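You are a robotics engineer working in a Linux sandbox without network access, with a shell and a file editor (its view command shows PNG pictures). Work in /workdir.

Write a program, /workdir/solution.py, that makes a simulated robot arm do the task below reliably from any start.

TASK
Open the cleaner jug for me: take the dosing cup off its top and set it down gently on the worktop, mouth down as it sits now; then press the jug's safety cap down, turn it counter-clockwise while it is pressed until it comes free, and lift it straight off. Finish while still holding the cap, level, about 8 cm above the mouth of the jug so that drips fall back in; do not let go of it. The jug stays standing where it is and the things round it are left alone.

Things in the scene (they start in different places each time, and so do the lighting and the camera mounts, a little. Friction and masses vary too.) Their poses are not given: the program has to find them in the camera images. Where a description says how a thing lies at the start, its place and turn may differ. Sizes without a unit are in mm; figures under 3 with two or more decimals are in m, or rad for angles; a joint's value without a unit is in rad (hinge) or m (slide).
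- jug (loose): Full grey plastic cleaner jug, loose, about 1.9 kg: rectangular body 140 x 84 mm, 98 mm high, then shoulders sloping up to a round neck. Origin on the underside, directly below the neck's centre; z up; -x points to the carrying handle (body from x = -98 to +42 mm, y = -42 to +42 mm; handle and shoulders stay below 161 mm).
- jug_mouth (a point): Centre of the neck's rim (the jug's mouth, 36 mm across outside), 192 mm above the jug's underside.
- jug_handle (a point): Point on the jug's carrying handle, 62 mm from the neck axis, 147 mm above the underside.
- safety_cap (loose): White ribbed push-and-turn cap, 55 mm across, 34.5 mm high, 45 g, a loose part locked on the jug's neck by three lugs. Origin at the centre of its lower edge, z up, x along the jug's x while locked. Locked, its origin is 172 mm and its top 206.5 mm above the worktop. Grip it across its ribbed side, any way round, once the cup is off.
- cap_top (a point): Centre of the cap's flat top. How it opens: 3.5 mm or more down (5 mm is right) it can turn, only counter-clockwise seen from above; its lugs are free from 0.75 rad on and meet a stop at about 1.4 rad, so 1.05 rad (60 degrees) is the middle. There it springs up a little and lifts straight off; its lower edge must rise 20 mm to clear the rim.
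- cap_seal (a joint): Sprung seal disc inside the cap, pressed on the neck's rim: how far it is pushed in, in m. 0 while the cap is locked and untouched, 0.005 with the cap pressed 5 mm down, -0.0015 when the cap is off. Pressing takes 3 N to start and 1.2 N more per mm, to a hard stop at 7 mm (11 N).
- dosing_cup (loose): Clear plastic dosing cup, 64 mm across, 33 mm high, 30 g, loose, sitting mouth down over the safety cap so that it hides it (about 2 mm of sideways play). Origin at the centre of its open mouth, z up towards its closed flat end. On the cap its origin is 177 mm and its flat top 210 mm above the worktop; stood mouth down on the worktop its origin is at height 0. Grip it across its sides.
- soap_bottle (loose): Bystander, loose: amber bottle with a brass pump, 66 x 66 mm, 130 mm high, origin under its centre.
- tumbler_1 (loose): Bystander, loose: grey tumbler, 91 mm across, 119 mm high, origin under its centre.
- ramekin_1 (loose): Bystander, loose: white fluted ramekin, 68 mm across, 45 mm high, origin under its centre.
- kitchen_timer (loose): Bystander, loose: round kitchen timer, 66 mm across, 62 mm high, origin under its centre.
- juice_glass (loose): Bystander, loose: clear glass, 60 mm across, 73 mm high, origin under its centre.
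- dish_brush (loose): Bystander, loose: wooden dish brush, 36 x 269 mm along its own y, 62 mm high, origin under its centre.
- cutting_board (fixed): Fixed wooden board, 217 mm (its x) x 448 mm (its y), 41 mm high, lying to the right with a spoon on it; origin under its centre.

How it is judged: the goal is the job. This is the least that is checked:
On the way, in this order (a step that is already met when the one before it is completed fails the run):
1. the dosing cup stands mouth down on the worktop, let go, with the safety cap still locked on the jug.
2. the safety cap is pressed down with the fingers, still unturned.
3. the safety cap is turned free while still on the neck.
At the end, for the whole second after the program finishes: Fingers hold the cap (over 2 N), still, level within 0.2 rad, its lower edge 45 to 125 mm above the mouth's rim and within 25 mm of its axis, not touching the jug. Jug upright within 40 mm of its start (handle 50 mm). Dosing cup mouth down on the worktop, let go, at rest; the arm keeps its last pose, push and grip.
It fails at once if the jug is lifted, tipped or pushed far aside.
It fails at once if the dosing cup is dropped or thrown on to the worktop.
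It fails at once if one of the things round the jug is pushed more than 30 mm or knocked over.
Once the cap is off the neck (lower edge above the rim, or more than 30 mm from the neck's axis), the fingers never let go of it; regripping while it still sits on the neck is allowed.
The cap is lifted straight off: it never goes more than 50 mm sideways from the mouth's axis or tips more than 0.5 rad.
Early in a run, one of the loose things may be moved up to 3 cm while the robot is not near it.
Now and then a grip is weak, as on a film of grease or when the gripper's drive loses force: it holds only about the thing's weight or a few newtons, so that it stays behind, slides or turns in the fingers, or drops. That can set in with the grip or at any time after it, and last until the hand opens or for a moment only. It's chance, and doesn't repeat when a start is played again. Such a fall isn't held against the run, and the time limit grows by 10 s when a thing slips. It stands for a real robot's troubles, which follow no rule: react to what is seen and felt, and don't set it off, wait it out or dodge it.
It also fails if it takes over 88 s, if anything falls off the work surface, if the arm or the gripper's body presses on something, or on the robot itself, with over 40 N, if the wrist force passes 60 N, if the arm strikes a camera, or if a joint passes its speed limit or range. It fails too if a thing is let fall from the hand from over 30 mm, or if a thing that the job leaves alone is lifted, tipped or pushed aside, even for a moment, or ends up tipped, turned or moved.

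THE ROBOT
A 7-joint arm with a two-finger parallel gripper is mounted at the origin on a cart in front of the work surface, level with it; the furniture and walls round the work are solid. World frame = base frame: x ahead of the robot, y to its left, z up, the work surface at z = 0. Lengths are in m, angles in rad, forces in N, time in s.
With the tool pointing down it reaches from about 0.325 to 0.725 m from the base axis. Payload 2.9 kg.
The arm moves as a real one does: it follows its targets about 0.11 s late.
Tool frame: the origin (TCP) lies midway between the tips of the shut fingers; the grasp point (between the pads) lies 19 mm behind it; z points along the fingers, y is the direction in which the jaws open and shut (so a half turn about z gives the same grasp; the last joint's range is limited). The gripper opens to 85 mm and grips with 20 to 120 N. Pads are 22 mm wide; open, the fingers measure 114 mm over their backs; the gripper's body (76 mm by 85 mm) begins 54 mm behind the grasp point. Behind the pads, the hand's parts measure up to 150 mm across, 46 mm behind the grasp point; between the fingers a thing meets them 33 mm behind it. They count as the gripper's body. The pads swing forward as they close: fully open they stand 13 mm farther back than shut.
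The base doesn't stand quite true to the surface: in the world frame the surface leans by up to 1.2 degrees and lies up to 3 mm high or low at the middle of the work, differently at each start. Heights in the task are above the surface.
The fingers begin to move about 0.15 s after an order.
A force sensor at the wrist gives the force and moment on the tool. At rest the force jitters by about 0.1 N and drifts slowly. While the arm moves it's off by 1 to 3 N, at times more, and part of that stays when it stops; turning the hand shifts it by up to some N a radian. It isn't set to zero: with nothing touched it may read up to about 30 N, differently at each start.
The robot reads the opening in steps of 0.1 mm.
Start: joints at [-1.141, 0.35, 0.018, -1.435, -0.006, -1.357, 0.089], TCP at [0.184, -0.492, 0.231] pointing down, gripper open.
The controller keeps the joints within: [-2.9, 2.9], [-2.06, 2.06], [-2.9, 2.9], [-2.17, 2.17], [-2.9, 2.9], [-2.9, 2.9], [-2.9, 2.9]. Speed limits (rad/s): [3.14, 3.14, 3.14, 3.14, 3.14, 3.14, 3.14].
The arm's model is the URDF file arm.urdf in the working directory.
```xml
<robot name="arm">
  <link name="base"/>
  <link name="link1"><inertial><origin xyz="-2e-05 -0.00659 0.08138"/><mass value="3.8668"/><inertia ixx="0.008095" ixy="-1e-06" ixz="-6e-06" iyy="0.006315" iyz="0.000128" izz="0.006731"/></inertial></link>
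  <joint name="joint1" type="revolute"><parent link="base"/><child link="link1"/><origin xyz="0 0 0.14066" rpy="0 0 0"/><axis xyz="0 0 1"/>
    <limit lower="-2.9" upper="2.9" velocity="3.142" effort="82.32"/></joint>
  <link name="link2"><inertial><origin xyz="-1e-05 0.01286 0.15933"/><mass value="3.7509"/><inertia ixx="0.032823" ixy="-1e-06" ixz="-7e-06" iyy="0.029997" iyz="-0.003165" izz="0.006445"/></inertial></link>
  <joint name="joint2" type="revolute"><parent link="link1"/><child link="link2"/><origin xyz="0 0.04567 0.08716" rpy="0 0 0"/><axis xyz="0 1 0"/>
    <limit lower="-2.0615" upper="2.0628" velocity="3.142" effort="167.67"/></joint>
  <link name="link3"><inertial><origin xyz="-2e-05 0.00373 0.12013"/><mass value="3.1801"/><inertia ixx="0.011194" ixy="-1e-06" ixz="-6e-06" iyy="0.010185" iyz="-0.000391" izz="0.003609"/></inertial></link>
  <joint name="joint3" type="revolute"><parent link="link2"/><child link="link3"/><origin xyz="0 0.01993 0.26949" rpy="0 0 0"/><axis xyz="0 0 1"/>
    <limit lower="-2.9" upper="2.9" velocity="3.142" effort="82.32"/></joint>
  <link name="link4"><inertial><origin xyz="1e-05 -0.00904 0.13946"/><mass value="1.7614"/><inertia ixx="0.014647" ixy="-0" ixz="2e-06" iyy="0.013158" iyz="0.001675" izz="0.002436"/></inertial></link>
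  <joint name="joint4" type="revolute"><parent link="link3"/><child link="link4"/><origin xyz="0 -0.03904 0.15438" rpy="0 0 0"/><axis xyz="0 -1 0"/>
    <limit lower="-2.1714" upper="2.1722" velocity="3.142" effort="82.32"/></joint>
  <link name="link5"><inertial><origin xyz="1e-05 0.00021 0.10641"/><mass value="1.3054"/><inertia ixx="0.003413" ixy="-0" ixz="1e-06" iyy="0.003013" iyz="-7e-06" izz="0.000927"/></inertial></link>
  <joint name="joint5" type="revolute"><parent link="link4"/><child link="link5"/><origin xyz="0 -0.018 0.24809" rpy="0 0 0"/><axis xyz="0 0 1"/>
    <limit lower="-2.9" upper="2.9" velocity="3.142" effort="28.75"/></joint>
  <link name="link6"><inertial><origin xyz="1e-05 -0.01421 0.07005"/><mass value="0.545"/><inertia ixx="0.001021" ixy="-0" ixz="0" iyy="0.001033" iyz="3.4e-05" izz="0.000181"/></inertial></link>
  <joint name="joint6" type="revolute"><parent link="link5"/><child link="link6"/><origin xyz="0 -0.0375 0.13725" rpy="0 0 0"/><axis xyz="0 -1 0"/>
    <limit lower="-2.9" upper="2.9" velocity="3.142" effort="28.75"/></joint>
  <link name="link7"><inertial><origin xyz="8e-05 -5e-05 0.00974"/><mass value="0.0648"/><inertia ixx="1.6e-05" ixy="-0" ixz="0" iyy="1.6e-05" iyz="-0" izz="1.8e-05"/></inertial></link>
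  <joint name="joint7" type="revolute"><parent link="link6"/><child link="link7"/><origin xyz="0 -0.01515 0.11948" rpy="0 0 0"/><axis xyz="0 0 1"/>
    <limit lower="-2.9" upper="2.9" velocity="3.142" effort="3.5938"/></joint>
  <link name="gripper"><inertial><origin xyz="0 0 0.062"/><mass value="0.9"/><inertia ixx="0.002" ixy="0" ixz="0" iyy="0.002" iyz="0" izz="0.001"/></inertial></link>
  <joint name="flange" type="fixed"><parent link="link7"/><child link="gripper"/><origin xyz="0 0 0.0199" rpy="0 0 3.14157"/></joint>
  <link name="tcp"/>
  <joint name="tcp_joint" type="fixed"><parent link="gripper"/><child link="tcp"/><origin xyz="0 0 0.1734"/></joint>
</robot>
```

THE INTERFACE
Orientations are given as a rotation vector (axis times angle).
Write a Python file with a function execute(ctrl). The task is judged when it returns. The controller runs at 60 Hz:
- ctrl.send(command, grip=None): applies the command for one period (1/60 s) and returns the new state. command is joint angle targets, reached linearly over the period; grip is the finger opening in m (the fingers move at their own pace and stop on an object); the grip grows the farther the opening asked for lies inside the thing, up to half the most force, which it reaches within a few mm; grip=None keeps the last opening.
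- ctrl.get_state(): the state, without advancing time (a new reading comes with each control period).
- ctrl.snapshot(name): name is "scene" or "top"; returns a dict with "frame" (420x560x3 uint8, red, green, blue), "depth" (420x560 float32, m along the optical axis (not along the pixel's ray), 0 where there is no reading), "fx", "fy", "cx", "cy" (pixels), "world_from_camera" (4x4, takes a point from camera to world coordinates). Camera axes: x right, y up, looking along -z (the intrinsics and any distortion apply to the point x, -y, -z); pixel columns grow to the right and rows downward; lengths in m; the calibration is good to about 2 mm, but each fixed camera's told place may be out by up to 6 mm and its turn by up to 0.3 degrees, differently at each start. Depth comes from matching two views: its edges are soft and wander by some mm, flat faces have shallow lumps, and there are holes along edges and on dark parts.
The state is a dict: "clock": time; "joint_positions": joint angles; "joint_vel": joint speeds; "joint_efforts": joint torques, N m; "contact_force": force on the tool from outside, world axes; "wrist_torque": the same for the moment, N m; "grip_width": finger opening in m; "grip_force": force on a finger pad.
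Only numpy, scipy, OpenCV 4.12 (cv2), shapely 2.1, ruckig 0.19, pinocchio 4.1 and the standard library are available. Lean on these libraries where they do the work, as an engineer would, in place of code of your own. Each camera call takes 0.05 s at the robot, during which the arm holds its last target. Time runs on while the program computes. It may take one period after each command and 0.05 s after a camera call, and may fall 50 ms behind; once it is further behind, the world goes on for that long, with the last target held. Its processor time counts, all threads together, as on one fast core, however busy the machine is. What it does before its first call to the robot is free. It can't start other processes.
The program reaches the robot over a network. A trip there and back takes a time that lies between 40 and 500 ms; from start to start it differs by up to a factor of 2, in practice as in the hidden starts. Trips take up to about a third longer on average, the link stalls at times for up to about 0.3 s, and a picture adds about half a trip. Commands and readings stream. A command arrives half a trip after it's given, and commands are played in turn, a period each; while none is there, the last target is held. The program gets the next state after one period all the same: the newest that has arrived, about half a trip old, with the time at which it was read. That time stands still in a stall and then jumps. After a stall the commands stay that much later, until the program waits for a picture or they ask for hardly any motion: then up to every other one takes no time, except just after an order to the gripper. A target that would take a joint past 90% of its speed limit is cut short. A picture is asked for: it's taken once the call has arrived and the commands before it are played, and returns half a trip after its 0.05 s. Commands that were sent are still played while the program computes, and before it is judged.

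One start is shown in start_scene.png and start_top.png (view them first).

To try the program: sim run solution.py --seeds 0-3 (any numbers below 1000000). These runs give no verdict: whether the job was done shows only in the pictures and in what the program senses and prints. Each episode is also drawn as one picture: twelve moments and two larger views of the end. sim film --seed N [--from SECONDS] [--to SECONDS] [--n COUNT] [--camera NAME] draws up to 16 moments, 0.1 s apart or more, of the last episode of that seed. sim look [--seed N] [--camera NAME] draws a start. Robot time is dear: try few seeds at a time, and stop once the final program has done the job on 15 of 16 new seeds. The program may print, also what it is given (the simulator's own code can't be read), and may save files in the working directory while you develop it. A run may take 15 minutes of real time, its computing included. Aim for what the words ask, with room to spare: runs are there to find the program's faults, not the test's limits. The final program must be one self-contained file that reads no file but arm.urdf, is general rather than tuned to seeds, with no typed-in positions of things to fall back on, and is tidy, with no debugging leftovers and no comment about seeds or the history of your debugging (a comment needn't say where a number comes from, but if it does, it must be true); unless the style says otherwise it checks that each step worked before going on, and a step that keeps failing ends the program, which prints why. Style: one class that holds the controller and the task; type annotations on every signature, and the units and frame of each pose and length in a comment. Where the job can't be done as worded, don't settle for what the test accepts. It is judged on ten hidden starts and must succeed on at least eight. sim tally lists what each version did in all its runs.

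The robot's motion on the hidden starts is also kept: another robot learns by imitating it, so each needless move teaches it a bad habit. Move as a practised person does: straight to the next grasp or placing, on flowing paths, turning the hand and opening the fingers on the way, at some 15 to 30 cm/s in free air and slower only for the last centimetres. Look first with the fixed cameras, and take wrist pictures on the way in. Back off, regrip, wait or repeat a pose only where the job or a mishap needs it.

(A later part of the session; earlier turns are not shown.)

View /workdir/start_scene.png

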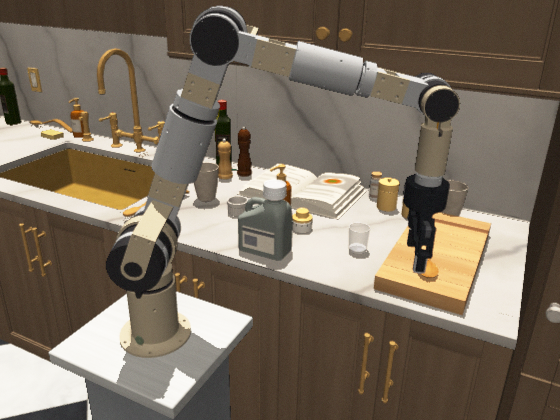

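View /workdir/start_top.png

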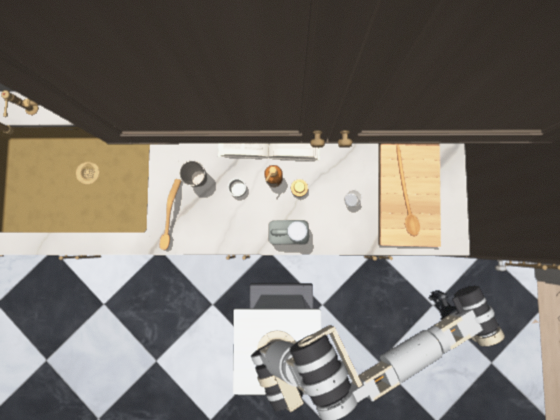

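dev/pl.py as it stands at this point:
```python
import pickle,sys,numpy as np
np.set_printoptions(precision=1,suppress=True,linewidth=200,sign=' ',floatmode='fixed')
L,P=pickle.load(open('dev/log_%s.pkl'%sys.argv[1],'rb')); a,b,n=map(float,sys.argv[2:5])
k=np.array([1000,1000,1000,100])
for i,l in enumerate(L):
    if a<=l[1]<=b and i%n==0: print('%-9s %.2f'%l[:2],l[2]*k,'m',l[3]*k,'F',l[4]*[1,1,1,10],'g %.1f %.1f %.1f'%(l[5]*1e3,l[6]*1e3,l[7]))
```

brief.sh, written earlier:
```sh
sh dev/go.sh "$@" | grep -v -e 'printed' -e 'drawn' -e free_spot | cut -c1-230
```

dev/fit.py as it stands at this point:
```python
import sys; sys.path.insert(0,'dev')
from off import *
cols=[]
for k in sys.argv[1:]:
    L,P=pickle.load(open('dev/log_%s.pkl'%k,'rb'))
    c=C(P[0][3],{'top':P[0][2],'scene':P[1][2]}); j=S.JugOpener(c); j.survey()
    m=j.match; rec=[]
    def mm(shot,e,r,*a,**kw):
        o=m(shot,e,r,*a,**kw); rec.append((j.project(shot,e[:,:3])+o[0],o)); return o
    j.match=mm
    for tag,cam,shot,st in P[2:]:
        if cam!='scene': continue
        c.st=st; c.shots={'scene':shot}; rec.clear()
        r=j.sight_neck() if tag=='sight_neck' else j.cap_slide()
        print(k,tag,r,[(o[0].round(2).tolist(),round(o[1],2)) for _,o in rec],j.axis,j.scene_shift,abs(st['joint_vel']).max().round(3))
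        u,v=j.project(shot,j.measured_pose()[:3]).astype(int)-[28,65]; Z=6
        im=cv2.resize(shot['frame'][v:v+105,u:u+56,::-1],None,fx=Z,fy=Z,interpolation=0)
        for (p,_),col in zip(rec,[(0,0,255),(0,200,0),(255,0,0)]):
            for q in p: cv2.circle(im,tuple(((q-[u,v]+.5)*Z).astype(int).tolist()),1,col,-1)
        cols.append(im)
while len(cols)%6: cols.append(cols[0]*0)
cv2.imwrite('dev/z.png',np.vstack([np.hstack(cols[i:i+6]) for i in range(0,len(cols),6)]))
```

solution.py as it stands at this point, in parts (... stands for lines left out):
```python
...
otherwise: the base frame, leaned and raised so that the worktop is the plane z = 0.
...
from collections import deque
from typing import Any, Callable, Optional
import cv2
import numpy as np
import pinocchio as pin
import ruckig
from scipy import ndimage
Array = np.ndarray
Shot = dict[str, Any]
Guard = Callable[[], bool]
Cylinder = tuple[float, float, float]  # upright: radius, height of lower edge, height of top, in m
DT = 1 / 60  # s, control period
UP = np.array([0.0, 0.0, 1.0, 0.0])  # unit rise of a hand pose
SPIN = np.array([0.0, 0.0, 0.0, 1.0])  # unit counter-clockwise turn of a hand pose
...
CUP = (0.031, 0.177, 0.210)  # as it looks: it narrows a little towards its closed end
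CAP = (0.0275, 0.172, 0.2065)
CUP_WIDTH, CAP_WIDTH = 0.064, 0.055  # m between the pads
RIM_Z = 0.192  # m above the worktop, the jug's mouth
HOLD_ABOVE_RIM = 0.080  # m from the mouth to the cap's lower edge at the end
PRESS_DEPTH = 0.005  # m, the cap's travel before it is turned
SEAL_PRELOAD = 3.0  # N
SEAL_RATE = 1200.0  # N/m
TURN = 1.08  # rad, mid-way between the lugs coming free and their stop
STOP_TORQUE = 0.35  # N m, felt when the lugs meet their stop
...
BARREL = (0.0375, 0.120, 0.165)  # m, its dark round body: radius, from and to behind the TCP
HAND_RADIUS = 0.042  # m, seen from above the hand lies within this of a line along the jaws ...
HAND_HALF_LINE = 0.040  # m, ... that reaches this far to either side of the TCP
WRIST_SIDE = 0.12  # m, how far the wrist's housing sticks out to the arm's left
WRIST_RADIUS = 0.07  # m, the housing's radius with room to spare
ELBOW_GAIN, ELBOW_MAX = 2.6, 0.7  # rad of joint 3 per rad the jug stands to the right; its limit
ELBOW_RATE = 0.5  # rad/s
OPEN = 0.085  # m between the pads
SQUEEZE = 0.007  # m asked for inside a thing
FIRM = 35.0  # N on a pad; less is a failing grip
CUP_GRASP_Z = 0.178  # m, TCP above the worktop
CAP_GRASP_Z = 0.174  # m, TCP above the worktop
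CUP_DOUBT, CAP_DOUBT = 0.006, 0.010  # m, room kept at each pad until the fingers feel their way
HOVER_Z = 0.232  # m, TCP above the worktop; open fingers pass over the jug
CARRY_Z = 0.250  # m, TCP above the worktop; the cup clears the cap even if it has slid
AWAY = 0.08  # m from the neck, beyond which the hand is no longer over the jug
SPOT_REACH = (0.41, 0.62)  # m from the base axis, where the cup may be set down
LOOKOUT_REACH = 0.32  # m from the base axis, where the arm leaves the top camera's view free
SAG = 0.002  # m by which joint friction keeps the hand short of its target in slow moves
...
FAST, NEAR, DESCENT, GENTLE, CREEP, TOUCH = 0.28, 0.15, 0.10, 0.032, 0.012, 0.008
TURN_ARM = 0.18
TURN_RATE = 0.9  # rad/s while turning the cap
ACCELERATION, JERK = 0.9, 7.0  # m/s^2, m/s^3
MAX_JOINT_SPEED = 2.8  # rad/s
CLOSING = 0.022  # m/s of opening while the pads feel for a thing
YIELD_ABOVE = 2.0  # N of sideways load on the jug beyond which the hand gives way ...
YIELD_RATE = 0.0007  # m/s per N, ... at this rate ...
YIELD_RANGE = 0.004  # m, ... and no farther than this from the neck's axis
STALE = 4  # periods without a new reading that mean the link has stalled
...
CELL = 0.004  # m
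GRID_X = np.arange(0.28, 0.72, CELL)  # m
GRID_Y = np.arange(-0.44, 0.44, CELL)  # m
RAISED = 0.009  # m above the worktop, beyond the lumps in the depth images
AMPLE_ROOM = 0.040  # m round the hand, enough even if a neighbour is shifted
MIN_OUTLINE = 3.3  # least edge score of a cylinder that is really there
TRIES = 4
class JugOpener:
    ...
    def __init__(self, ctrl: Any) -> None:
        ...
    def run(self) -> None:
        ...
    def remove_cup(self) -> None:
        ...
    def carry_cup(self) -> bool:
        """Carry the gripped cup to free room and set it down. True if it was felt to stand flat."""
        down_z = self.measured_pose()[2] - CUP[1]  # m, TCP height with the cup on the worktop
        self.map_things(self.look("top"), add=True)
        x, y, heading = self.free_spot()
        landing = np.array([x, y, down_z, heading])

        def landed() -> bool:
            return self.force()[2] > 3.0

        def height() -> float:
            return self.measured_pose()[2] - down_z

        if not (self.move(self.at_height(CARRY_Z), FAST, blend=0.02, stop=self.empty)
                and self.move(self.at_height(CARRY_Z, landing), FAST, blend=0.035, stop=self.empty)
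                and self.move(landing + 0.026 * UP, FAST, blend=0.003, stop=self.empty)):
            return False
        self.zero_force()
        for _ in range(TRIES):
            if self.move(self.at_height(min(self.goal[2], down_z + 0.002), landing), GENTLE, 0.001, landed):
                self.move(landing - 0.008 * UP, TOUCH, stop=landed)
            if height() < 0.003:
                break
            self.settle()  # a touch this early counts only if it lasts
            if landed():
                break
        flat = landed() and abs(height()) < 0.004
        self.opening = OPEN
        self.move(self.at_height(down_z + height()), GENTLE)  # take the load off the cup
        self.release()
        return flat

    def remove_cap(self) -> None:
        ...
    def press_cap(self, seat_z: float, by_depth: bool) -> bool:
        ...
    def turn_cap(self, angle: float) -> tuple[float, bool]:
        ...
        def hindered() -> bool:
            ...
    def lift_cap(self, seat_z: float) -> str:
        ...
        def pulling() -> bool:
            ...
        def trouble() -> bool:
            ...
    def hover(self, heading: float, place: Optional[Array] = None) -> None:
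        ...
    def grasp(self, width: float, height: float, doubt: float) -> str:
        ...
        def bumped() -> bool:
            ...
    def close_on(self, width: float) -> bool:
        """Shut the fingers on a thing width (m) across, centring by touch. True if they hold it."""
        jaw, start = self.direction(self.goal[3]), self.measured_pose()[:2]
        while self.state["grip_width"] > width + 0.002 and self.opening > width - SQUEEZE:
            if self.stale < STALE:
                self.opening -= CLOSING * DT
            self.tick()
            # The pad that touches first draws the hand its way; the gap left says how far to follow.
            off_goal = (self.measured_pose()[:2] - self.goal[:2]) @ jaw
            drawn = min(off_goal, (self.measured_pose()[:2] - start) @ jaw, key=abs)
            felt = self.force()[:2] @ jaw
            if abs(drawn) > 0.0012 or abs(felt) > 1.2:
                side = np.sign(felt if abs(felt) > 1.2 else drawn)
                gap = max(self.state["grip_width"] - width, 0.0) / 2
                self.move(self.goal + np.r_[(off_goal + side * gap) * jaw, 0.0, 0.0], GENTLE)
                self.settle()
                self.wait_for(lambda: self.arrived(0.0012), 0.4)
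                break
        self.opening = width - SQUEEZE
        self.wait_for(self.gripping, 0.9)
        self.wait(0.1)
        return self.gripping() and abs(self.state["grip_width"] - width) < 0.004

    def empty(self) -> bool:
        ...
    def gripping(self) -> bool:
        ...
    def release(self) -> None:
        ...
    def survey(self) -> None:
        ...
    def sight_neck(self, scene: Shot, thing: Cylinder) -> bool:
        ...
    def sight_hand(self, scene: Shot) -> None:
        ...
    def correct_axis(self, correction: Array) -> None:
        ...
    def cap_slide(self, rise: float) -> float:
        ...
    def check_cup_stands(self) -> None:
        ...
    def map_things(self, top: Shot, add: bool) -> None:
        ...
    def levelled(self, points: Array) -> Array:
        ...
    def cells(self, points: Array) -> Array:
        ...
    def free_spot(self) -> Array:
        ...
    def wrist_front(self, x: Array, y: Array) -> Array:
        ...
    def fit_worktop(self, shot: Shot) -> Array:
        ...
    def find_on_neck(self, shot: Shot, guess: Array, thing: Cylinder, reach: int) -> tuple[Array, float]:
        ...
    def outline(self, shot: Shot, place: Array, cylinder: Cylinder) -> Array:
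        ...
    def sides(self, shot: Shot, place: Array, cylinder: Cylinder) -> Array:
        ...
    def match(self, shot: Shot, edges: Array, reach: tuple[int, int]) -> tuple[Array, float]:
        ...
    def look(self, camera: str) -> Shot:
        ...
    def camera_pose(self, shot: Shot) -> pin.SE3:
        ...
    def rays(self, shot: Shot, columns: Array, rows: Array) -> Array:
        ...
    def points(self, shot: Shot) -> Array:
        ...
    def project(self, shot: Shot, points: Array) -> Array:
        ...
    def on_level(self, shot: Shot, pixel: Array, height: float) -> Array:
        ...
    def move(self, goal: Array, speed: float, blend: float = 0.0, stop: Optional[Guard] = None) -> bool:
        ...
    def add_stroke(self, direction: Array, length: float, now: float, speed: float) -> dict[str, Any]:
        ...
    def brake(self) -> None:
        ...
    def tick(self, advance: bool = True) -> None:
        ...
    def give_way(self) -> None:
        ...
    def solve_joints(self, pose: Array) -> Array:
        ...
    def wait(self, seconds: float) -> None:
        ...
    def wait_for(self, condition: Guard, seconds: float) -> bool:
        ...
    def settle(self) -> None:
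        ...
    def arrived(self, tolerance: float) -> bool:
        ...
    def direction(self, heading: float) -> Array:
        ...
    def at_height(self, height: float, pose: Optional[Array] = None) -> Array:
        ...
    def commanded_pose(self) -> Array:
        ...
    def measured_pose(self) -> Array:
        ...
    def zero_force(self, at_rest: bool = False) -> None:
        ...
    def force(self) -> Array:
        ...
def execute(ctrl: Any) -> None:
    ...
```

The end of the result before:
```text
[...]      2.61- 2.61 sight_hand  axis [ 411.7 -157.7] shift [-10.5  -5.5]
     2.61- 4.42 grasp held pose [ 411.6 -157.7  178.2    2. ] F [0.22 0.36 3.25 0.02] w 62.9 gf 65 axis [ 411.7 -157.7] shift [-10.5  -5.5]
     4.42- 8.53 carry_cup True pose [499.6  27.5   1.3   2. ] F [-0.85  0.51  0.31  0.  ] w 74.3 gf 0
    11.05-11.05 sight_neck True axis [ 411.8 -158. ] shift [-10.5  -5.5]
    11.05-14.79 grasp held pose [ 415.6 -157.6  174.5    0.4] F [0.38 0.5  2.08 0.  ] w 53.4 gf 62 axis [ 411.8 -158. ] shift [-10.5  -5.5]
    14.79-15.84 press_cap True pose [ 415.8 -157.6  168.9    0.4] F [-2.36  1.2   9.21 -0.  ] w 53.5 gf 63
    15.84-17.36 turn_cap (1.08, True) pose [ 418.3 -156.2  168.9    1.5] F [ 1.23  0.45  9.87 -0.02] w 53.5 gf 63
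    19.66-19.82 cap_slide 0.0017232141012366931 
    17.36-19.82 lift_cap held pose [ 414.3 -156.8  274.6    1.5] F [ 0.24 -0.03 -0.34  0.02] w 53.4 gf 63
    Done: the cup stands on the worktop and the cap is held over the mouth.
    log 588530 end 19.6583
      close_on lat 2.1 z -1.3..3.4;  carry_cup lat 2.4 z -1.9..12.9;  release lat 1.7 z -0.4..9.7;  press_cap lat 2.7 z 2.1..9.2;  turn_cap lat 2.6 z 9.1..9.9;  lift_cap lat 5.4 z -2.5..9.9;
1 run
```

```bash
cd /workdir; python3 dev/pl.py 433142 5.2 8.8 9;echo; python3 dev/pl.py 503924 4.4 6 5; echo;  python3 dev/pl.py 503924 13.4 17 5; echo;  python3 dev/pl.py 588530 11.8 15 7; sed -i 's/r=j.sight_neck() if tag==.sight_neck. else j.cap_slide()/n+=1; r=(j.sight_neck(shot,S.CUP),j.sight_hand(shot)) if n==1 else j.sight_neck(shot,S.CAP) if tag=="" else j.cap_slide(.1)/; s/m=j.match; rec=\[\]/m=j.match; rec=[]; n=0/' dev/fit.py; python3 dev/fit.py 503924 433142
```

View /workdir/dev/z.png

```text
carry_cup 5.33 [569.7 -46.3 183.3 201.5] m [569.7 -46.2 178.3 201.6] F [-0.4 -0.3  3.6  0.0] g 57.0 62.6 64.5
carry_cup 5.48 [569.7 -46.3 206.4 201.5] m [568.3 -46.3 178.8 201.6] F [ 0.0 -0.4  2.9 -0.1] g 57.0 62.6 64.6
carry_cup 5.63 [569.7 -46.3 235.2 201.5] m [567.8 -46.5 195.9 201.8] F [-0.9 -0.4  0.2 -0.0] g 57.0 62.6 65.4
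carry_cup 5.78 [564.9 -44.5 249.1 198.5] m [568.8 -46.7 224.4 201.7] F [-0.7 -0.2  1.8 -0.0] g 57.0 62.6 65.4
carry_cup 5.93 [543.6 -36.7 250.0 185.2] m [565.3 -45.2 242.1 199.1] F [-0.2 -0.7 -0.2 -0.0] g 57.0 62.6 65.4
carry_cup 6.08 [508.2 -23.7 250.0 163.1] m [547.8 -40.2 248.2 187.6] F [ 0.1 -0.6  0.3  0.2] g 57.0 62.5 65.1
carry_cup 6.23 [472.3 -10.4 250.0 140.7] m [514.9 -27.9 249.2 166.8] F [ 0.4  0.0  1.3  0.2] g 57.0 63.7 3.2
carry_cup 6.38 [449.7  -2.1 246.1 126.5] m [478.7 -14.4 250.1 144.1] F [-1.4  1.2  0.7  0.2] g 57.0 62.2 68.1
carry_cup 6.53 [444.0  -0.0 224.4 123.0] m [453.5  -3.0 247.5 129.0] F [-0.9  0.5  0.4  0.1] g 57.0 62.2 68.1
carry_cup 6.68 [ 444.0    0.0  185.6  123.0] m [ 445.8    5.2  229.7  124.6] F [-0.5  2.6  0.2  0.1] g 57.0 62.2 68.1
carry_cup 6.83 [ 444.0    0.0  143.6  123.0] m [ 444.3    3.7  195.2  122.9] F [-0.6  1.0  0.3  0.0] g 57.0 62.2 68.1
carry_cup 6.98 [ 444.0    0.0  101.6  123.0] m [ 444.5    0.7  153.5  122.1] F [-1.1 -0.1  1.1  0.0] g 57.0 62.2 68.1
carry_cup 7.13 [ 444.0    0.0   60.9  123.0] m [ 444.8    0.0  111.5  122.0] F [-0.2  0.3  0.2  0.0] g 57.0 62.2 68.1
carry_cup 7.28 [ 444.0    0.0   34.4  123.0] m [444.8  -0.2  70.5 121.9] F [-0.3  1.7 -0.2  0.1] g 57.0 62.2 68.1
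carry_cup 7.43 [ 444.0    0.0   26.2  123.0] m [444.4  -0.3  41.3 121.9] F [ 0.3 -0.5  0.3 -0.0] g 57.0 62.2 68.1
carry_cup 7.58 [ 444.0    0.0   21.4  123.0] m [444.7  -0.2  29.4 122.3] F [ 0.2 -1.3  0.4 -0.0] g 57.0 62.2 68.1
carry_cup 7.73 [ 444.0    0.0   16.6  123.0] m [444.6  -0.1  23.3 122.6] F [ 0.0 -0.8  0.9 -0.1] g 57.0 62.2 68.1
carry_cup 7.88 [ 444.0    0.0   11.8  123.0] m [444.2  -0.0  17.9 122.8] F [ 0.1 -0.5  0.8  0.0] g 57.0 62.2 68.1
carry_cup 8.03 [ 444.0    0.0    7.0  123.0] m [444.1  -0.0  12.8 122.9] F [-0.1 -0.7  1.0 -0.0] g 57.0 62.2 68.1
carry_cup 8.18 [ 444.0    0.0    3.1  123.0] m [444.0  -0.0   7.8 122.9] F [ 0.4 -0.7  1.1 -0.0] g 57.0 62.2 68.1
carry_cup 8.33 [ 444.0    0.0    2.6  123.0] m [445.3  -0.4   5.6 123.1] F [-3.8  0.5 22.8 -0.2] g 57.0 62.2 70.7
carry_cup 8.48 [ 444.0    0.0    2.6  123.0] m [445.3  -0.4   5.5 123.1] F [-7.1 -0.1 29.4 -1.2] g 57.0 62.2 71.3
carry_cup 8.63 [ 444.0    0.0    4.4  123.0] m [445.3  -0.4   5.5 123.1] F [-7.1 -0.1 29.4 -1.0] g 85.0 62.2 71.3
release   8.78 [ 444.0    0.0    5.5  123.0] m [ 445.5    0.8    4.2  123.4] F [ 0.1 -2.0  0.2  0.0] g 85.0 69.2 0.0

close_on  4.42 [494.3 -63.6 178.0 201.1] m [494.1 -64.8 178.1 200.8] F [-0.2 -0.2  0.4  0.0] g 68.3 74.1 0.0
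close_on  4.50 [494.3 -63.6 178.0 201.1] m [494.1 -65.0 178.1 200.8] F [-0.3 -0.0  0.4 -0.0] g 66.5 72.2 0.0
close_on  4.58 [494.6 -64.2 178.0 201.1] m [494.0 -65.2 178.0 200.8] F [-0.2 -0.1  0.4 -0.0] g 66.5 70.5 0.0
close_on  4.67 [495.6 -66.4 178.0 201.1] m [494.0 -65.3 178.0 200.7] F [-0.2 -0.0  0.5 -0.1] g 66.5 68.6 0.1
close_on  4.75 [496.5 -68.3 178.0 201.1] m [494.0 -65.2 177.9 200.7] F [-0.4  0.0  0.6 -0.0] g 66.5 66.8 0.0
close_on  4.83 [496.5 -68.4 178.0 201.1] m [493.9 -65.3 176.8 201.0] F [-0.4  0.3  0.6 -0.0] g 66.5 66.5 0.1
close_on  4.92 [496.5 -68.4 178.0 201.1] m [493.8 -65.9 175.6 201.3] F [-0.3  0.4  0.1  0.0] g 66.5 66.5 0.1
close_on  5.00 [496.5 -68.4 178.0 201.1] m [494.5 -66.5 175.9 201.8] F [-1.1  1.8 -0.3  0.2] g 66.5 66.5 1.4
close_on  5.08 [496.5 -68.4 178.0 201.1] m [495.7 -65.6 176.6 202.0] F [-0.4  0.1 -0.2  0.1] g 66.5 66.5 0.2
close_on  5.17 [496.5 -68.4 178.0 201.1] m [496.6 -65.0 177.2 202.0] F [-0.4 -0.1 -0.0  0.1] g 66.5 66.5 0.0
close_on  5.25 [496.5 -68.4 178.0 201.1] m [496.7 -65.4 177.5 201.5] F [-0.3  0.9  0.0  0.0] g 66.5 66.5 1.2
close_on  5.33 [496.5 -68.4 178.0 201.1] m [496.4 -65.7 177.4 200.5] F [-1.2  2.6 -0.2 -0.2] g 66.5 66.5 1.4
close_on  5.42 [496.5 -68.4 178.0 201.1] m [496.2 -66.4 177.4 200.3] F [-1.2  2.6  0.2 -0.1] g 66.5 66.5 1.5
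close_on  5.50 [496.5 -68.4 178.0 201.1] m [496.2 -66.7 177.5 200.2] F [-1.5  3.6 -0.5 -0.2] g 66.5 66.5 2.1
close_on  5.58 [496.5 -68.4 178.0 201.1] m [496.3 -66.9 177.6 200.2] F [-1.7  4.5 -0.6 -0.2] g 57.0 66.5 2.5
close_on  5.67 [496.5 -68.4 178.0 201.1] m [496.3 -67.1 177.6 200.2] F [-1.8  4.9 -0.8 -0.3] g 57.0 66.5 2.6
close_on  5.75 [496.5 -68.4 178.0 201.1] m [496.1 -67.5 177.6 200.5] F [-2.2  3.9 -1.0 -0.0] g 57.0 66.5 2.3
close_on  5.83 [496.5 -68.4 178.0 201.1] m [496.1 -67.5 177.6 200.6] F [-2.2  4.5 -0.1 -0.1] g 57.0 65.9 3.0
close_on  5.92 [496.5 -68.4 178.0 201.1] m [496.3 -67.6 178.1 201.3] F [-3.4  5.7  3.9  0.0] g 57.0 62.8 64.5

grasp     13.43 [495.6 -66.4 174.0  44.0] m [495.3 -66.1 180.7  43.9] F [-0.5 -0.3  0.3  0.1] g 75.0 84.4 0.0
grasp     13.52 [495.6 -66.4 174.0  44.0] m [495.2 -66.6 175.8  43.9] F [-0.2 -0.3 -0.5  0.0] g 75.0 75.4 0.0
close_on  13.60 [495.6 -66.4 174.0  44.0] m [495.3 -67.4 174.4  43.7] F [ 0.0  0.1  0.3  0.0] g 73.9 75.0 0.0
close_on  13.68 [495.6 -66.4 174.0  44.0] m [495.4 -68.2 174.2  43.6] F [ 0.1  0.1  0.8  0.0] g 72.1 75.0 0.0
close_on  13.77 [495.6 -66.4 174.0  44.0] m [495.3 -69.0 174.1  43.4] F [-0.0  0.5  0.7  0.1] g 70.2 75.0 0.0
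close_on  13.85 [495.6 -66.4 174.0  44.0] m [495.2 -69.8 174.1  43.3] F [-0.1  0.3  0.7  0.1] g 68.4 74.2 0.0
close_on  13.93 [495.0 -66.7 174.0  44.0] m [495.3 -68.9 174.0  43.5] F [ 0.1  0.3  0.8  0.1] g 68.4 72.3 0.0
close_on  14.02 [492.8 -67.8 174.0  44.0] m [495.4 -68.1 174.0  43.6] F [ 0.1  0.1  0.7  0.0] g 68.4 70.6 0.0
close_on  14.10 [490.3 -68.9 174.0  44.0] m [495.0 -67.5 173.7  43.8] F [ 0.2  0.2  0.8  0.0] g 68.4 68.7 0.0
close_on  14.18 [487.9 -70.1 174.0  44.0] m [493.5 -67.5 172.1  43.9] F [ 0.0  0.0  1.0  0.1] g 68.4 68.4 0.0
close_on  14.26 [485.7 -71.1 174.0  44.0] m [491.3 -67.4 170.8  44.1] F [-0.3  0.4  0.3  0.0] g 68.4 68.4 0.0
close_on  14.35 [485.3 -71.3 174.0  44.0] m [489.7 -67.5 171.2  44.3] F [ 2.7  0.8 -2.0 -0.1] g 68.4 68.4 1.3
close_on  14.43 [485.3 -71.3 174.0  44.0] m [487.6 -67.6 172.0  44.5] F [ 2.6  0.2 -2.0 -0.3] g 68.4 68.4 1.2
close_on  14.52 [485.3 -71.3 174.0  44.0] m [486.4 -67.6 172.8  44.7] F [ 2.5  0.5 -2.0 -0.3] g 68.4 68.4 1.2
close_on  14.60 [485.3 -71.3 174.0  44.0] m [486.1 -67.4 173.3  44.8] F [ 2.8  0.3 -1.8 -0.4] g 68.4 68.4 1.2
close_on  14.68 [485.3 -71.3 174.0  44.0] m [486.0 -67.6 173.5  45.1] F [ 2.7  1.5 -2.3 -0.1] g 68.4 68.4 1.5
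close_on  14.77 [485.3 -71.3 174.0  44.0] m [485.9 -68.1 173.6  45.9] F [ 2.2  2.8 -2.5  0.5] g 68.4 68.4 1.7
close_on  14.85 [485.3 -71.3 174.0  44.0] m [485.8 -68.9 173.7  45.8] F [ 2.4  2.8 -2.7  0.4] g 68.4 68.4 1.5
close_on  14.93 [485.3 -71.3 174.0  44.0] m [485.6 -69.6 173.7  45.6] F [ 2.1  2.4 -2.9  0.3] g 68.4 68.4 1.5
close_on  15.02 [485.3 -71.3 174.0  44.0] m [485.6 -70.1 173.8  45.5] F [ 2.3  2.8 -2.9  0.4] g 48.0 68.4 1.6
close_on  15.10 [485.3 -71.3 174.0  44.0] m [485.6 -70.4 173.8  45.5] F [ 2.3  2.7 -2.8  0.4] g 48.0 68.4 1.6
close_on  15.18 [485.3 -71.3 174.0  44.0] m [485.5 -70.6 173.8  45.4] F [ 2.5  2.7 -2.8  0.4] g 48.0 68.4 1.6
close_on  15.27 [485.3 -71.3 174.0  44.0] m [485.6 -70.7 173.9  45.4] F [ 2.6  2.9 -2.3  0.4] g 48.0 67.8 2.0
close_on  15.35 [485.3 -71.3 174.0  44.0] m [486.3 -70.5 175.3  45.5] F [ 4.6  5.2  6.7  0.5] g 48.0 56.6 3.0
close_on  15.43 [485.3 -71.3 174.0  44.0] m [486.1 -70.8 175.3  45.0] F [ 3.6  3.2  3.5 -0.1] g 48.0 53.3 62.3
press_cap 15.52 [485.3 -71.3 174.0  44.0] m [486.1 -70.8 175.3  45.1] F [ 4.1  3.3  3.5  0.0] g 48.0 53.3 62.3
press_cap 15.60 [485.7 -71.1 172.4  44.0] m [486.0 -70.8 175.3  45.1] F [ 3.9  3.3  3.6  0.0] g 48.0 53.3 62.3
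press_cap 15.68 [486.2 -70.8 169.8  44.0] m [486.0 -70.8 175.3  45.1] F [ 3.8  3.4  3.4 -0.0] g 48.0 53.3 62.3
press_cap 15.77 [486.6 -70.6 168.3  44.0] m [486.1 -70.9 175.3  45.1] F [ 3.5  3.8  3.4 -0.0] g 48.0 53.3 62.3
press_cap 15.85 [486.7 -70.5 168.3  44.0] m [487.2 -70.9 175.0  45.2] F [ 4.0  3.9  4.2  0.1] g 48.0 53.3 62.4
press_cap 15.93 [486.9 -70.3 168.3  44.0] m [488.1 -70.9 174.6  45.2] F [ 4.3  4.1  6.3  0.1] g 48.0 53.3 62.5
press_cap 16.02 [487.0 -70.2 168.3  44.0] m [488.6 -70.9 174.5  45.2] F [ 4.5  4.2  7.0  0.1] g 48.0 53.3 62.6
press_cap 16.10 [487.2 -70.0 168.1  44.0] m [488.7 -70.9 174.4  45.1] F [ 4.5  4.2  7.4  0.1] g 48.0 53.3 62.6
press_cap 16.18 [487.4 -69.8 166.2  44.0] m [488.7 -71.0 174.3  45.1] F [ 4.4  4.2  7.5  0.1] g 48.0 53.3 62.6
press_cap 16.27 [487.6 -69.7 163.7  44.0] m [488.8 -71.0 174.1  45.1] F [ 4.7  4.1  7.7  0.1] g 48.0 53.3 62.6
press_cap 16.35 [487.8 -69.5 162.9  44.0] m [489.6 -71.0 173.5  45.0] F [ 4.8  4.1  8.1  0.1] g 48.0 53.3 62.7
press_cap 16.43 [488.0 -69.3 162.9  44.0] m [490.0 -71.0 171.6  44.9] F [ 4.7  4.8  9.5  0.1] g 48.0 53.3 62.9
press_cap 16.52 [488.1 -69.1 162.9  44.0] m [490.5 -71.0 170.5  44.9] F [  4.9   4.7  11.1   0.0] g 48.0 53.3 63.1
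press_cap 16.60 [488.3 -68.9 162.9  44.0] m [490.7 -70.9 170.2  44.9] F [  5.0   4.7  11.6   0.1] g 48.0 53.3 63.1
turn_cap  16.68 [488.6 -68.8 162.9  44.2] m [490.8 -70.9 170.1  44.9] F [  5.0   4.3  11.7   0.0] g 48.0 53.3 63.1
turn_cap  16.77 [488.8 -68.6 162.9  46.2] m [490.8 -70.9 169.9  44.9] F [  5.0   4.0  12.1   0.1] g 48.0 53.3 63.2
turn_cap  16.84 [489.0 -68.4 162.9  51.4] m [490.8 -70.9 169.8  44.9] F [  5.1   3.7  12.1   0.0] g 48.0 53.3 63.2
turn_cap  16.93 [489.1 -68.4 162.9  58.7] m [490.8 -70.8 169.7  45.1] F [ 5.1  3.3 12.0 -0.1] g 48.0 53.3 63.2

grasp     11.89 [ 411.8 -158.0  174.0   42.9] m [ 411.2 -159.0  179.3   42.5] F [ 0.9  1.1 -0.6 -0.1] g 75.0 82.6 0.0
grasp     12.01 [ 411.8 -158.0  174.0   42.9] m [ 410.8 -159.9  174.6   42.3] F [ 0.2  0.9 -1.2 -0.1] g 75.0 75.0 0.0
grasp     12.12 [ 411.8 -158.0  174.0   42.9] m [ 411.3 -159.5  174.1   42.4] F [ 0.4  1.1 -0.5 -0.0] g 75.0 75.0 0.0
close_on  12.24 [ 411.8 -158.0  174.0   42.9] m [ 411.5 -159.0  174.1   42.5] F [ 0.1  0.2  0.1  0.0] g 74.6 75.0 0.0
close_on  12.36 [ 411.8 -158.0  174.0   42.9] m [ 411.7 -158.3  174.0   42.7] F [ 0.1 -0.1  0.0  0.1] g 72.1 75.0 0.0
close_on  12.47 [ 411.8 -158.0  174.0   42.9] m [ 411.9 -157.9  174.0   42.8] F [-0.0 -0.1 -0.0  0.1] g 69.5 74.6 0.0
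close_on  12.59 [ 411.8 -158.0  174.0   42.9] m [ 412.0 -157.6  174.0   42.9] F [ 0.1 -0.0 -0.1  0.1] g 66.9 72.0 0.0
close_on  12.71 [ 411.8 -158.0  174.0   42.9] m [ 411.9 -157.7  174.0   42.9] F [ 0.2 -0.0 -0.3  0.1] g 64.4 69.4 0.0
close_on  12.82 [ 411.8 -158.0  174.0   42.9] m [ 411.9 -157.7  174.0   42.8] F [ 0.2 -0.1 -0.2  0.1] g 61.8 66.9 0.0
close_on  12.94 [ 411.8 -158.0  174.0   42.9] m [ 411.9 -157.7  174.0   42.8] F [ 0.2 -0.0 -0.2  0.1] g 59.2 64.3 0.0
close_on  13.06 [ 411.8 -158.0  174.0   42.9] m [ 413.1 -157.9  174.0   44.2] F [ 0.7  0.0  0.1  0.2] g 56.7 61.7 0.5
close_on  13.18 [ 412.8 -157.5  174.0   42.9] m [ 413.7 -156.7  174.1   43.3] F [ 1.9 -0.2  1.1  0.0] g 56.3 59.2 0.7
close_on  13.29 [ 415.7 -156.2  174.0   42.9] m [ 414.2 -155.5  174.0   43.6] F [ 2.0 -0.0  1.6 -0.0] g 56.3 56.6 0.9
close_on  13.41 [ 416.0 -156.1  174.0   42.9] m [ 413.7 -154.2  172.1   43.5] F [ 0.9  0.0  0.4  0.0] g 56.3 56.3 0.4
close_on  13.53 [ 416.0 -156.1  174.0   42.9] m [ 414.1 -154.4  172.0   43.2] F [ 0.5 -0.1 -0.3  0.0] g 56.3 56.3 0.0
close_on  13.64 [ 416.0 -156.1  174.0   42.9] m [ 414.8 -155.5  172.8   43.0] F [ 0.2 -0.1 -0.0  0.1] g 56.3 56.3 0.0
close_on  13.76 [ 416.0 -156.1  174.0   42.9] m [ 415.0 -156.7  173.3   42.7] F [ 0.5 -0.1 -0.0  0.1] g 56.3 56.3 0.0
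close_on  13.88 [ 416.0 -156.1  174.0   42.9] m [ 415.2 -157.2  173.6   43.5] F [ 0.6  0.3 -0.7  0.1] g 56.3 56.3 0.0
close_on  13.98 [ 416.0 -156.1  174.0   42.9] m [ 415.3 -157.4  173.7   43.1] F [ 0.4  0.1 -0.5  0.1] g 56.3 56.3 0.1
close_on  14.11 [ 416.0 -156.1  174.0   42.9] m [ 415.4 -157.7  173.9   42.9] F [ 0.4  0.2 -0.3  0.2] g 56.3 56.3 0.1
close_on  14.22 [ 416.0 -156.1  174.0   42.9] m [ 415.3 -157.7  173.9   42.8] F [ 0.8  0.2 -0.5  0.1] g 56.3 56.3 0.2
close_on  14.33 [ 416.0 -156.1  174.0   42.9] m [ 415.3 -157.7  173.9   42.7] F [ 0.7  0.2 -0.6  0.1] g 56.3 56.3 0.3
close_on  14.45 [ 416.0 -156.1  174.0   42.9] m [ 415.3 -157.6  173.9   42.7] F [ 0.6  0.3 -0.7  0.1] g 48.0 56.3 0.2
close_on  14.57 [ 416.0 -156.1  174.0   42.9] m [ 415.3 -157.6  173.9   42.6] F [ 0.6  0.4 -0.7  0.1] g 48.0 56.3 0.2
close_on  14.69 [ 416.0 -156.1  174.0   42.9] m [ 415.6 -157.5  174.3   42.5] F [ 0.5  0.6  1.4  0.0] g 48.0 53.5 62.3
press_cap 14.81 [ 416.0 -156.1  174.0   42.9] m [ 415.6 -157.6  174.4   42.5] F [ 0.3  0.4  2.1  0.0] g 48.0 53.4 62.4
press_cap 14.93 [ 415.7 -156.2  171.9   42.9] m [ 415.6 -157.6  174.4   42.5] F [ 0.4  0.4  2.5  0.1] g 48.0 53.4 62.4
503924  (True, None) [([-0.12, 0.0], 5.05), ([-5.62, 0.0], 2.86)] [ 0.4941 -0.0632] [0.0179 0.0059] 0.008
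503924  True [([1.12, 0.38], 5.2)] [ 0.4955 -0.0661] [0.0179 0.0059] 0.015
503924 cap_slide 0.005748895089533432 [([0.5, 2.0], 3.25)] [ 0.4955 -0.0661] [0.0179 0.0059] 0.006
433142  (True, None) [([0.0, 0.12], 4.45), ([1.5, 0.0], 3.83)] [ 0.57  -0.047] [-0.0086 -0.0011] 0.035
433142  True [([-0.12, -0.5], 5.54)] [ 0.5699 -0.0467] [-0.0086 -0.0011] 0.047
433142 cap_slide 0.0 [([0.75, 0.0], 4.85)] [ 0.5699 -0.0467] [-0.0086 -0.0011] 0.006
```

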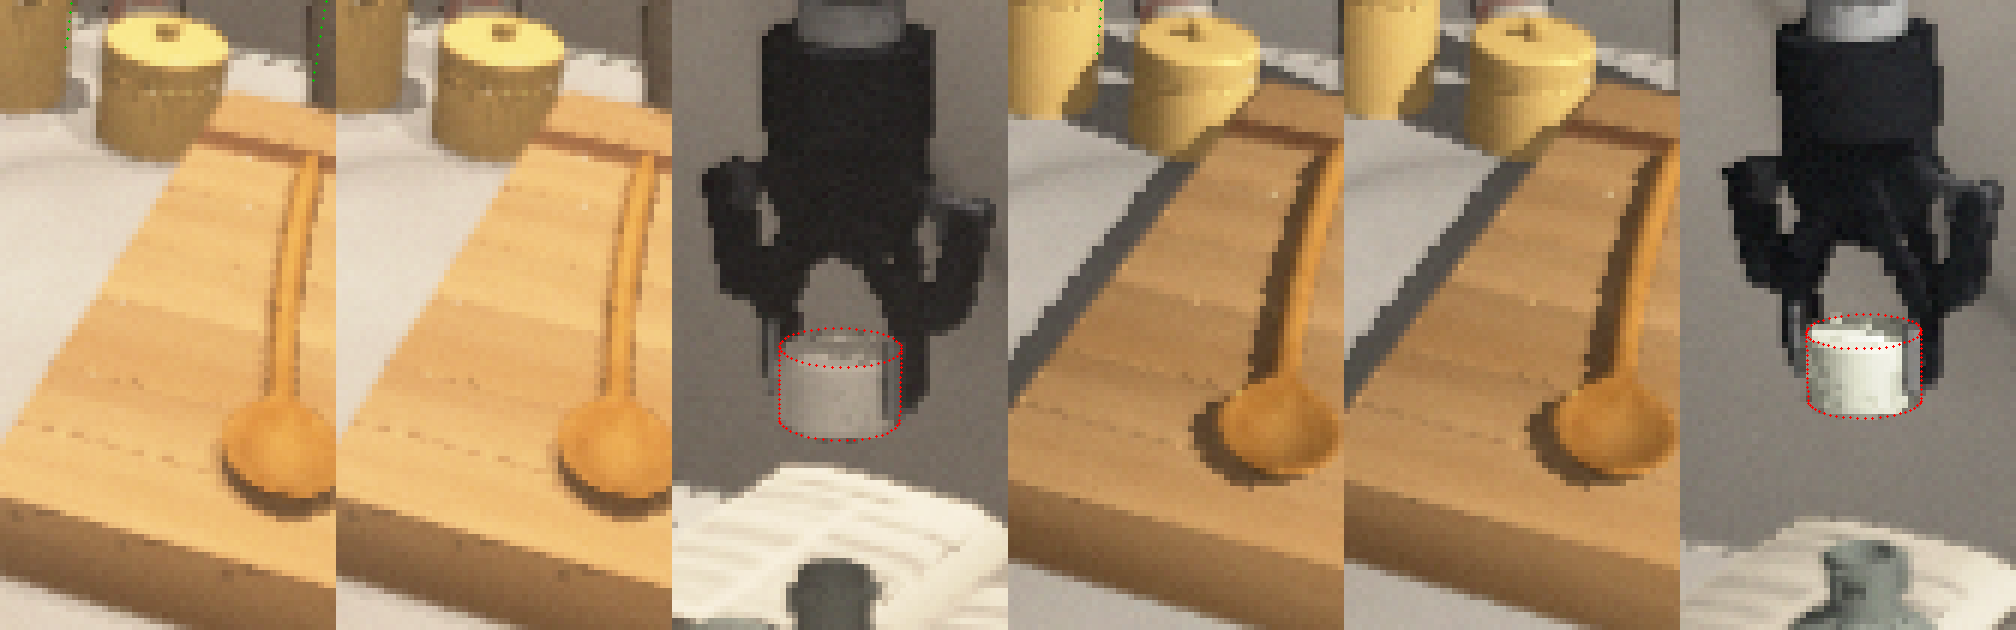

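```bash
cd /workdir; python3 - <<'E'
s=open('solution.py').read()
def rep(a,b):
    global s
    assert s.count(a)==1,a
    s=s.replace(a,b)
a=s.index('        jaw, start = self.direction(self.goal[3])'); b=s.index('        self.opening = width - SQUEEZE\n')
s=s[:a]+'''        jaw = self.direction(self.goal[3])
        untouched: deque[float] = deque([0.0], maxlen=15)  # N along the jaws
        while self.state["grip_width"] > width + 0.002 and self.opening > width - SQUEEZE:
            if self.stale < STALE:
                self.opening -= CLOSING * DT
            self.tick()
            load = self.force()[:2] @ jaw
            pull = load - np.median(untouched)
            if self.state["grip_force"] < 0.25:
                untouched.append(load)
            elif abs(pull) > 0.6:
                # The pad that touches first draws the hand its way; the gap left says how far to follow.
                gap = max(self.state["grip_width"] - width, 0.0) / 2
                offset = (self.measured_pose()[:2] - self.goal[:2]) @ jaw + np.sign(pull) * gap
                self.move(self.goal + np.r_[offset * jaw, 0.0, 0.0], GENTLE)
                self.wait(0.25)
                break
'''+s[b:]
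rep('''        def landed() -> bool:
            return self.force()[2] > 3.0
''','''        held_width, slid = self.state["grip_width"], False

        def lost() -> bool:
            nonlocal slid
            slid = slid or not self.gripping() or abs(self.state["grip_width"] - held_width) > 0.00035
            return self.empty()

        def landed() -> bool:
            return self.force()[2] > 3.0
''')
rep("np.array([x, y, down_z, heading])\n\n","np.array([x, y, down_z, heading])\n")
s=s.replace("stop=self.empty)","stop=lost)")
rep('''            if self.move(self.at_height(min(self.goal[2], down_z + 0.002), landing), GENTLE, 0.001, landed):
''','''            # A cup that has slid may meet the worktop anywhere in these last centimetres.
            if self.move(self.at_height(min(self.goal[2], down_z + 0.002)), CREEP if slid else GENTLE,
                         blend=0.001, stop=landed):
''')
rep("flat = landed() and abs(height()) < 0.004","flat = landed() and -0.004 < height() < 0.010  # a cup tipped in the fingers touches earlier")
rep("CUP_DOUBT, CAP_DOUBT = 0.006, 0.010","CUP_DOUBT, CAP_DOUBT = 0.006, 0.009")
open('solution.py','w').write(s)
E
cat > dev/inj.py <<'E'

import os as _os
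_MODE=open('dev/mode').read().split()
_init=JugOpener.__init__
class _Inj:
    def __init__(s,c,j): s.c=c;s.j=j;s.n=0;s.done=False
    def __getattr__(s,k): return getattr(s.c,k)
    def send(s,q,g):
        j=s.j; z=j.commanded_pose()[2]; tag=_TAG[-1]; d=np.linalg.norm(j.commanded_pose()[:2]-j.axis); m=s.m
        go={'cupstay':tag=='carry_cup','cupdrop':tag=='carry_cup' and z<.2 and d>.1,'cupfall':tag=='carry_cup' and z>.235,'capstay':tag=='lift_cap' and z>.172,'capdrop':tag=='lift_cap' and z>.235,'weak':tag=='lift_cap' and z>.24}.get(m,False)
        if go and not s.done: s.done=True; s.n=45 if m!='weak' else 10**6; print('inject',m,j.state['clock'])
        if s.n>0:
            s.n-=1
            if g>.08: s.n=0
            else: g=.068 if m[:3]=='cup' else .0545 if m=='weak' else .059
        return s.c.send(q,g)
def _i(self,c):
    _init(self,c); self.ctrl=_Inj(c,self); self.ctrl.m=m=_MODE[0]
    if m in('short','over'):
        f=self.turn_cap; k=[0]
        def t(a):
            k[0]+=1
            if k[0]==1: f(.5); return a,True
            return f(a)
        self.turn_cap=t
    if m=='elbow':
        f=self.survey
        def t(): f(); self.elbow=.7
        self.survey=t
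JugOpener.__init__=_i
E
sh dev/brief.sh 22; for m in "cupstay 10" "short 11" "capstay 12" "weak 13"; do set -- $m; echo $1 > dev/mode; echo == $1; sh dev/brief.sh $2 dev/inj.py; done
```

```text
seed 22: ran (20.98 s, 0.07 s of it while the program computed)
  peaks (forces smoothed over 0.04 s; joint_speed as a share of its limit): {'wrist_N': 12.65, 'joint_speed': 0.41}
     0.00- 0.38 survey  axis [494.3 -63.5] shift [17.9  5.9]
     3.16- 3.16 sight_neck True axis [494.3 -63.5] shift [17.9  5.9]
     3.16- 3.16 sight_hand  axis [494.4 -63.9] shift [18.   5.5]
     3.16- 5.04 grasp held pose [494.3 -64.5 178.2   2. ] F [-0.08 -1.01  3.3  -0.01] w 62.8 gf 65 axis [494.4 -63.9] shift [18.   5.5]
     5.04- 9.49 carry_cup True pose [ 479.8 -220.5    1.6    0.4] F [0.1  0.37 0.26 0.  ] w 74.2 gf 0
    11.61-11.61 sight_neck True axis [494.6 -64.2] shift [18.   5.5]
    11.61-14.51 grasp held pose [495.5 -62.6 173.2   0.4] F [ 0.28  0.11  4.54 -0.  ] w 53.5 gf 56 axis [494.6 -64.2] shift [18.   5.5]
    14.51-15.57 press_cap True pose [495.9 -62.7 167.9   0.4] F [-4.05  0.86 10.9  -0.01] w 53.3 gf 63
    15.57-17.09 turn_cap (1.08, True) pose [497.2 -62.4 167.6   1.5] F [ 0.26  0.01 12.17 -0.15] w 53.3 gf 63
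    19.41-19.63 cap_slide 0.0043116817086213885 
    17.09-19.63 lift_cap held pose [495.5 -63.9 273.3   1.5] F [-0.26 -0.26 -0.61 -0.05] w 53.3 gf 63
    Done: the cup stands on the worktop and the cap is held over the mouth.
    log 739910 end 19.4083
      close_on lat 2.7 z -0.2..4.8;  carry_cup lat 2.8 z -2.0..12.9;  release lat 2.6 z -0.6..12.9;  press_cap lat 4.4 z 4.1..10.9;  turn_cap lat 4.1 z 11.0..12.5;  lift_cap lat 3.6 z -2.2..12.2;
1 run
== cupstay
seed 10: ran (9.24 s, 0.07 s of it while the program computed)
  peaks (forces smoothed over 0.04 s; joint_speed as a share of its limit): {'wrist_N': 3.71, 'joint_speed': 0.66}
     0.00- 0.27 survey  axis [451.9 -68.9] shift [-13.2  -3.9]
     2.86- 2.86 sight_neck True axis [451.9 -68.9] shift [-13.2  -3.9]
     2.86- 2.86 sight_hand  axis [452.8 -70.7] shift [-12.3  -5.7]
     2.86- 4.66 grasp held pose [452.8 -70.7 178.1   2. ] F [-0.5   0.25  3.11 -0.  ] w 62.8 gf 65 axis [452.8 -70.7] shift [-12.3  -5.7]
    inject cupstay 4.8083
     4.66- 6.29 carry_cup False pose [460.   84.2 249.2   1.2] F [-0.38 -0.07 -0.34 -0.4 ] w 57.0 gf 0
    The cup slipped on the way; looking how it stands.
    Stopped: the cup slipped and does not stand mouth down on the worktop.
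    log 780530 end 7.7583
      close_on lat 0.6 z -0.0..3.2;  carry_cup lat 3.1 z -1.8..3.1;
1 run
== short
seed 11: ran (26.01 s, 0.07 s of it while the program computed)
  peaks (forces smoothed over 0.04 s; joint_speed as a share of its limit): {'wrist_N': 24.18, 'joint_speed': 0.52}
     0.00- 0.33 survey  axis [ 449.7 -139.4] shift [9.  4.1]
     2.75- 2.75 sight_neck True axis [ 449.7 -139.3] shift [9.  4.1]
     2.75- 2.75 sight_hand  axis [ 450.9 -142.1] shift [10.2  1.3]
     2.75- 5.03 grasp held pose [ 450.8 -142.3  178.2    2. ] F [ 0.    0.1   2.91 -0.  ] w 62.5 gf 64 axis [ 450.9 -142.1] shift [10.2  1.3]
     5.03- 9.23 carry_cup True pose [447.9  83.8   1.4   1.2] F [ 0.29 -1.07  1.01 -0.  ] w 73.9 gf 0
    11.58-11.58 sight_neck True axis [ 451.2 -142.7] shift [10.2  1.3]
    11.58-14.10 grasp held pose [ 457.2 -140.9  174.3    0.4] F [ 0.09  0.84  3.07 -0.01] w 53.3 gf 62 axis [ 451.2 -142.7] shift [10.2  1.3]
    14.10-14.70 press_cap True pose [ 457.9 -141.1  169.9    0.4] F [-2.4   1.68  8.46 -0.  ] w 53.3 gf 63
    14.70-15.57 turn_cap (0.5, True) pose [ 459.  -141.1  169.9    0.9] F [ 0.44  0.76  7.97 -0.04] w 53.3 gf 63
    15.57-16.62 lift_cap locked pose [ 453.4 -140.1  174.2    0.9] F [ -0.97   0.06 -15.98   0.04] w 53.2 gf 66
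    The cap is locked.
    Taking a new grip on the cap.
    17.02-19.33 grasp held pose [ 455.2 -142.9  173.8    0.9] F [-0.36 -0.67  7.5  -0.01] w 53.2 gf 61 axis [ 457.  -140.2] shift [16.1  3.8]
    19.33-19.95 press_cap True pose [ 455.3 -143.   170.4    0.9] F [-3.16  1.15 19.82 -0.01] w 53.2 gf 62
    19.95-22.42 turn_cap (1.08, True) pose [ 457.7 -142.9  170.4    1.6] F [-0.61  0.31 20.32  0.13] w 53.2 gf 63
    24.48-24.67 cap_slide 0.005909074406774699 
    22.42-24.67 lift_cap held pose [ 454.5 -142.5  273.1    1.5] F [-0.61  0.27 -0.15  0.  ] w 53.1 gf 63
    Done: the cup stands on the worktop and the cap is held over the mouth.
    log 856353 end 24.4833
      close_on lat 2.4 z -0.2..7.5;  carry_cup lat 2.6 z -2.4..15.0;  release lat 2.0 z -17.9..14.9;  press_cap lat 3.4 z 3.0..19.8;  turn_cap lat 3.6 z 7.8..24.5;  lift_cap lat 4.3 z -16.6..20.6;
1 run
== capstay
seed 12: ran (26.88 s, 0.07 s of it while the program computed)
  peaks (forces smoothed over 0.04 s; joint_speed as a share of its limit): {'wrist_N': 11.95, 'joint_speed': 0.42}
     0.00- 0.34 survey  axis [423.1  98.3] shift [2.5 7. ]
     3.48- 3.48 sight_neck True axis [423.1  98.3] shift [2.5 7. ]
     3.48- 3.48 sight_hand  axis [425.3  94.9] shift [4.7 3.6]
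     3.48- 5.33 grasp held pose [425.4  94.9 178.2   2.2] F [-0.73 -0.01  3.92  0.01] w 62.8 gf 65 axis [425.3  94.9] shift [4.7 3.6]
     5.33- 9.75 carry_cup True pose [487.4 -20.5   1.4   0.6] F [-0.17 -0.39  1.65  0.  ] w 73.2 gf 0
    11.78-11.78 sight_neck True axis [425.5  94.7] shift [4.7 3.6]
    11.78-14.40 grasp held pose [423.2  93.9 174.    0.6] F [0.02 0.67 2.39 0.  ] w 53.3 gf 62 axis [425.5  94.7] shift [4.7 3.6]
    14.40-15.03 press_cap False pose [423.6  93.4 168.1   0.6] F [ 0.03 -0.5   0.65 -0.01] w 55.3 gf 1
    Taking a new grip on the cap.
    15.43-17.45 grasp held pose [423.7  93.2 174.4   0.6] F [-1.82 -0.02  2.81 -0.  ] w 53.3 gf 62 axis [423.6  93.4] shift [2.8 2.3]
    17.45-18.57 press_cap True pose [424.1  93.2 169.5   0.6] F [-5.01 -1.   10.94 -0.02] w 53.3 gf 63
    18.57-20.10 turn_cap (1.08, True) pose [424.4  95.5 168.8   1.6] F [-1.13  1.14 10.65 -0.05] w 53.3 gf 63
    inject capstay 20.4083
    20.10-21.10 lift_cap put back pose [420.2  92.9 174.3   1.7] F [-0.1  -0.07  0.81  0.02] w 59.0 gf 0
    The cap is put back.
    Taking a new grip on the cap.
    21.47-23.60 grasp held pose [423.7  94.3 174.2   1.7] F [-0.88  0.32  1.53  0.01] w 53.4 gf 62 axis [423.6  93.4] shift [2.8 2.3]
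    25.35-25.53 cap_slide 0.0 
    23.60-25.53 lift_cap held pose [423.6  93.7 274.2   1.7] F [ 0.32 -0.51  0.17  0.01] w 53.4 gf 63
    Done: the cup stands on the worktop and the cap is held over the mouth.
    log 953600 end 25.35
      close_on lat 6.0 z -0.2..5.6;  carry_cup lat 1.8 z -1.1..13.0;  release lat 0.7 z 0.6..12.9;  press_cap lat 7.3 z -1.0..10.9;  turn_cap lat 5.0 z 9.5..11.4;  lift_cap lat 3.1 z -1.5..10.6;
1 run
== weak
seed 13: ran (28.23 s, 0.06 s of it while the program computed)
  peaks (forces smoothed over 0.04 s; joint_speed as a share of its limit): {'wrist_N': 17.6, 'joint_speed': 0.6}
     0.00- 0.38 survey  axis [513.5  68.3] shift [3.1 0.5]
     3.58- 3.58 sight_neck True axis [513.5  68.3] shift [3.1 0.5]
     3.58- 3.58 sight_hand  axis [513.1  68.9] shift [2.7 1.2]
     3.58- 5.49 grasp held pose [513.1  69.  178.2   2.1] F [-0.39  0.44  3.47 -0.  ] w 62.7 gf 64 axis [513.1  68.9] shift [2.7 1.2]
     5.49-10.68 carry_cup True pose [456.5 -76.1   1.5   2.1] F [-1.48 -0.72  1.24  0.01] w 75.1 gf 0
    13.25-13.25 sight_neck True axis [514.2  67.1] shift [2.7 1.2]
    13.25-15.93 grasp held pose [511.1  65.1 174.1   0.5] F [ 0.51  0.67  2.16 -0.  ] w 53.3 gf 63 axis [514.2  67.1] shift [2.7 1.2]
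    15.93-17.03 press_cap True pose [510.7  64.9 169.1   0.5] F [0.01 0.74 9.18 0.  ] w 53.3 gf 63
    17.03-18.55 turn_cap (1.08, True) pose [511.9  65.4 169.1   1.6] F [ 0.88  2.04  8.58 -0.21] w 53.3 gf 64
    inject weak 20.15
    18.55-22.78 lift_cap put back pose [511.   65.5 174.5   1.6] F [-0.67  0.2   2.22 -0.14] w 54.5 gf 12
    The cap is put back.
    Taking a new grip on the cap.
    23.25-24.67 grasp held pose [511.2  65.2 173.9   1.6] F [-0.67  0.71  1.47  0.01] w 53.3 gf 62 axis [511.   65.2] shift [-0.5 -0.7]
    26.65-26.88 cap_slide -0.0014901939863416246 
    24.67-26.88 lift_cap held pose [510.7  64.4 274.    1.6] F [-0.36 -0.26  0.13  0.01] w 53.3 gf 63
    Done: the cup stands on the worktop and the cap is held over the mouth.
    log 036064 end 26.65
      close_on lat 5.3 z -0.1..4.8;  carry_cup lat 2.9 z -2.0..17.5;  release lat 2.9 z -0.6..17.5;  press_cap lat 1.7 z 1.7..9.2;  turn_cap lat 2.7 z 8.5..9.6;  lift_cap lat 5.2 z -1.9..9.1;
1 run
```

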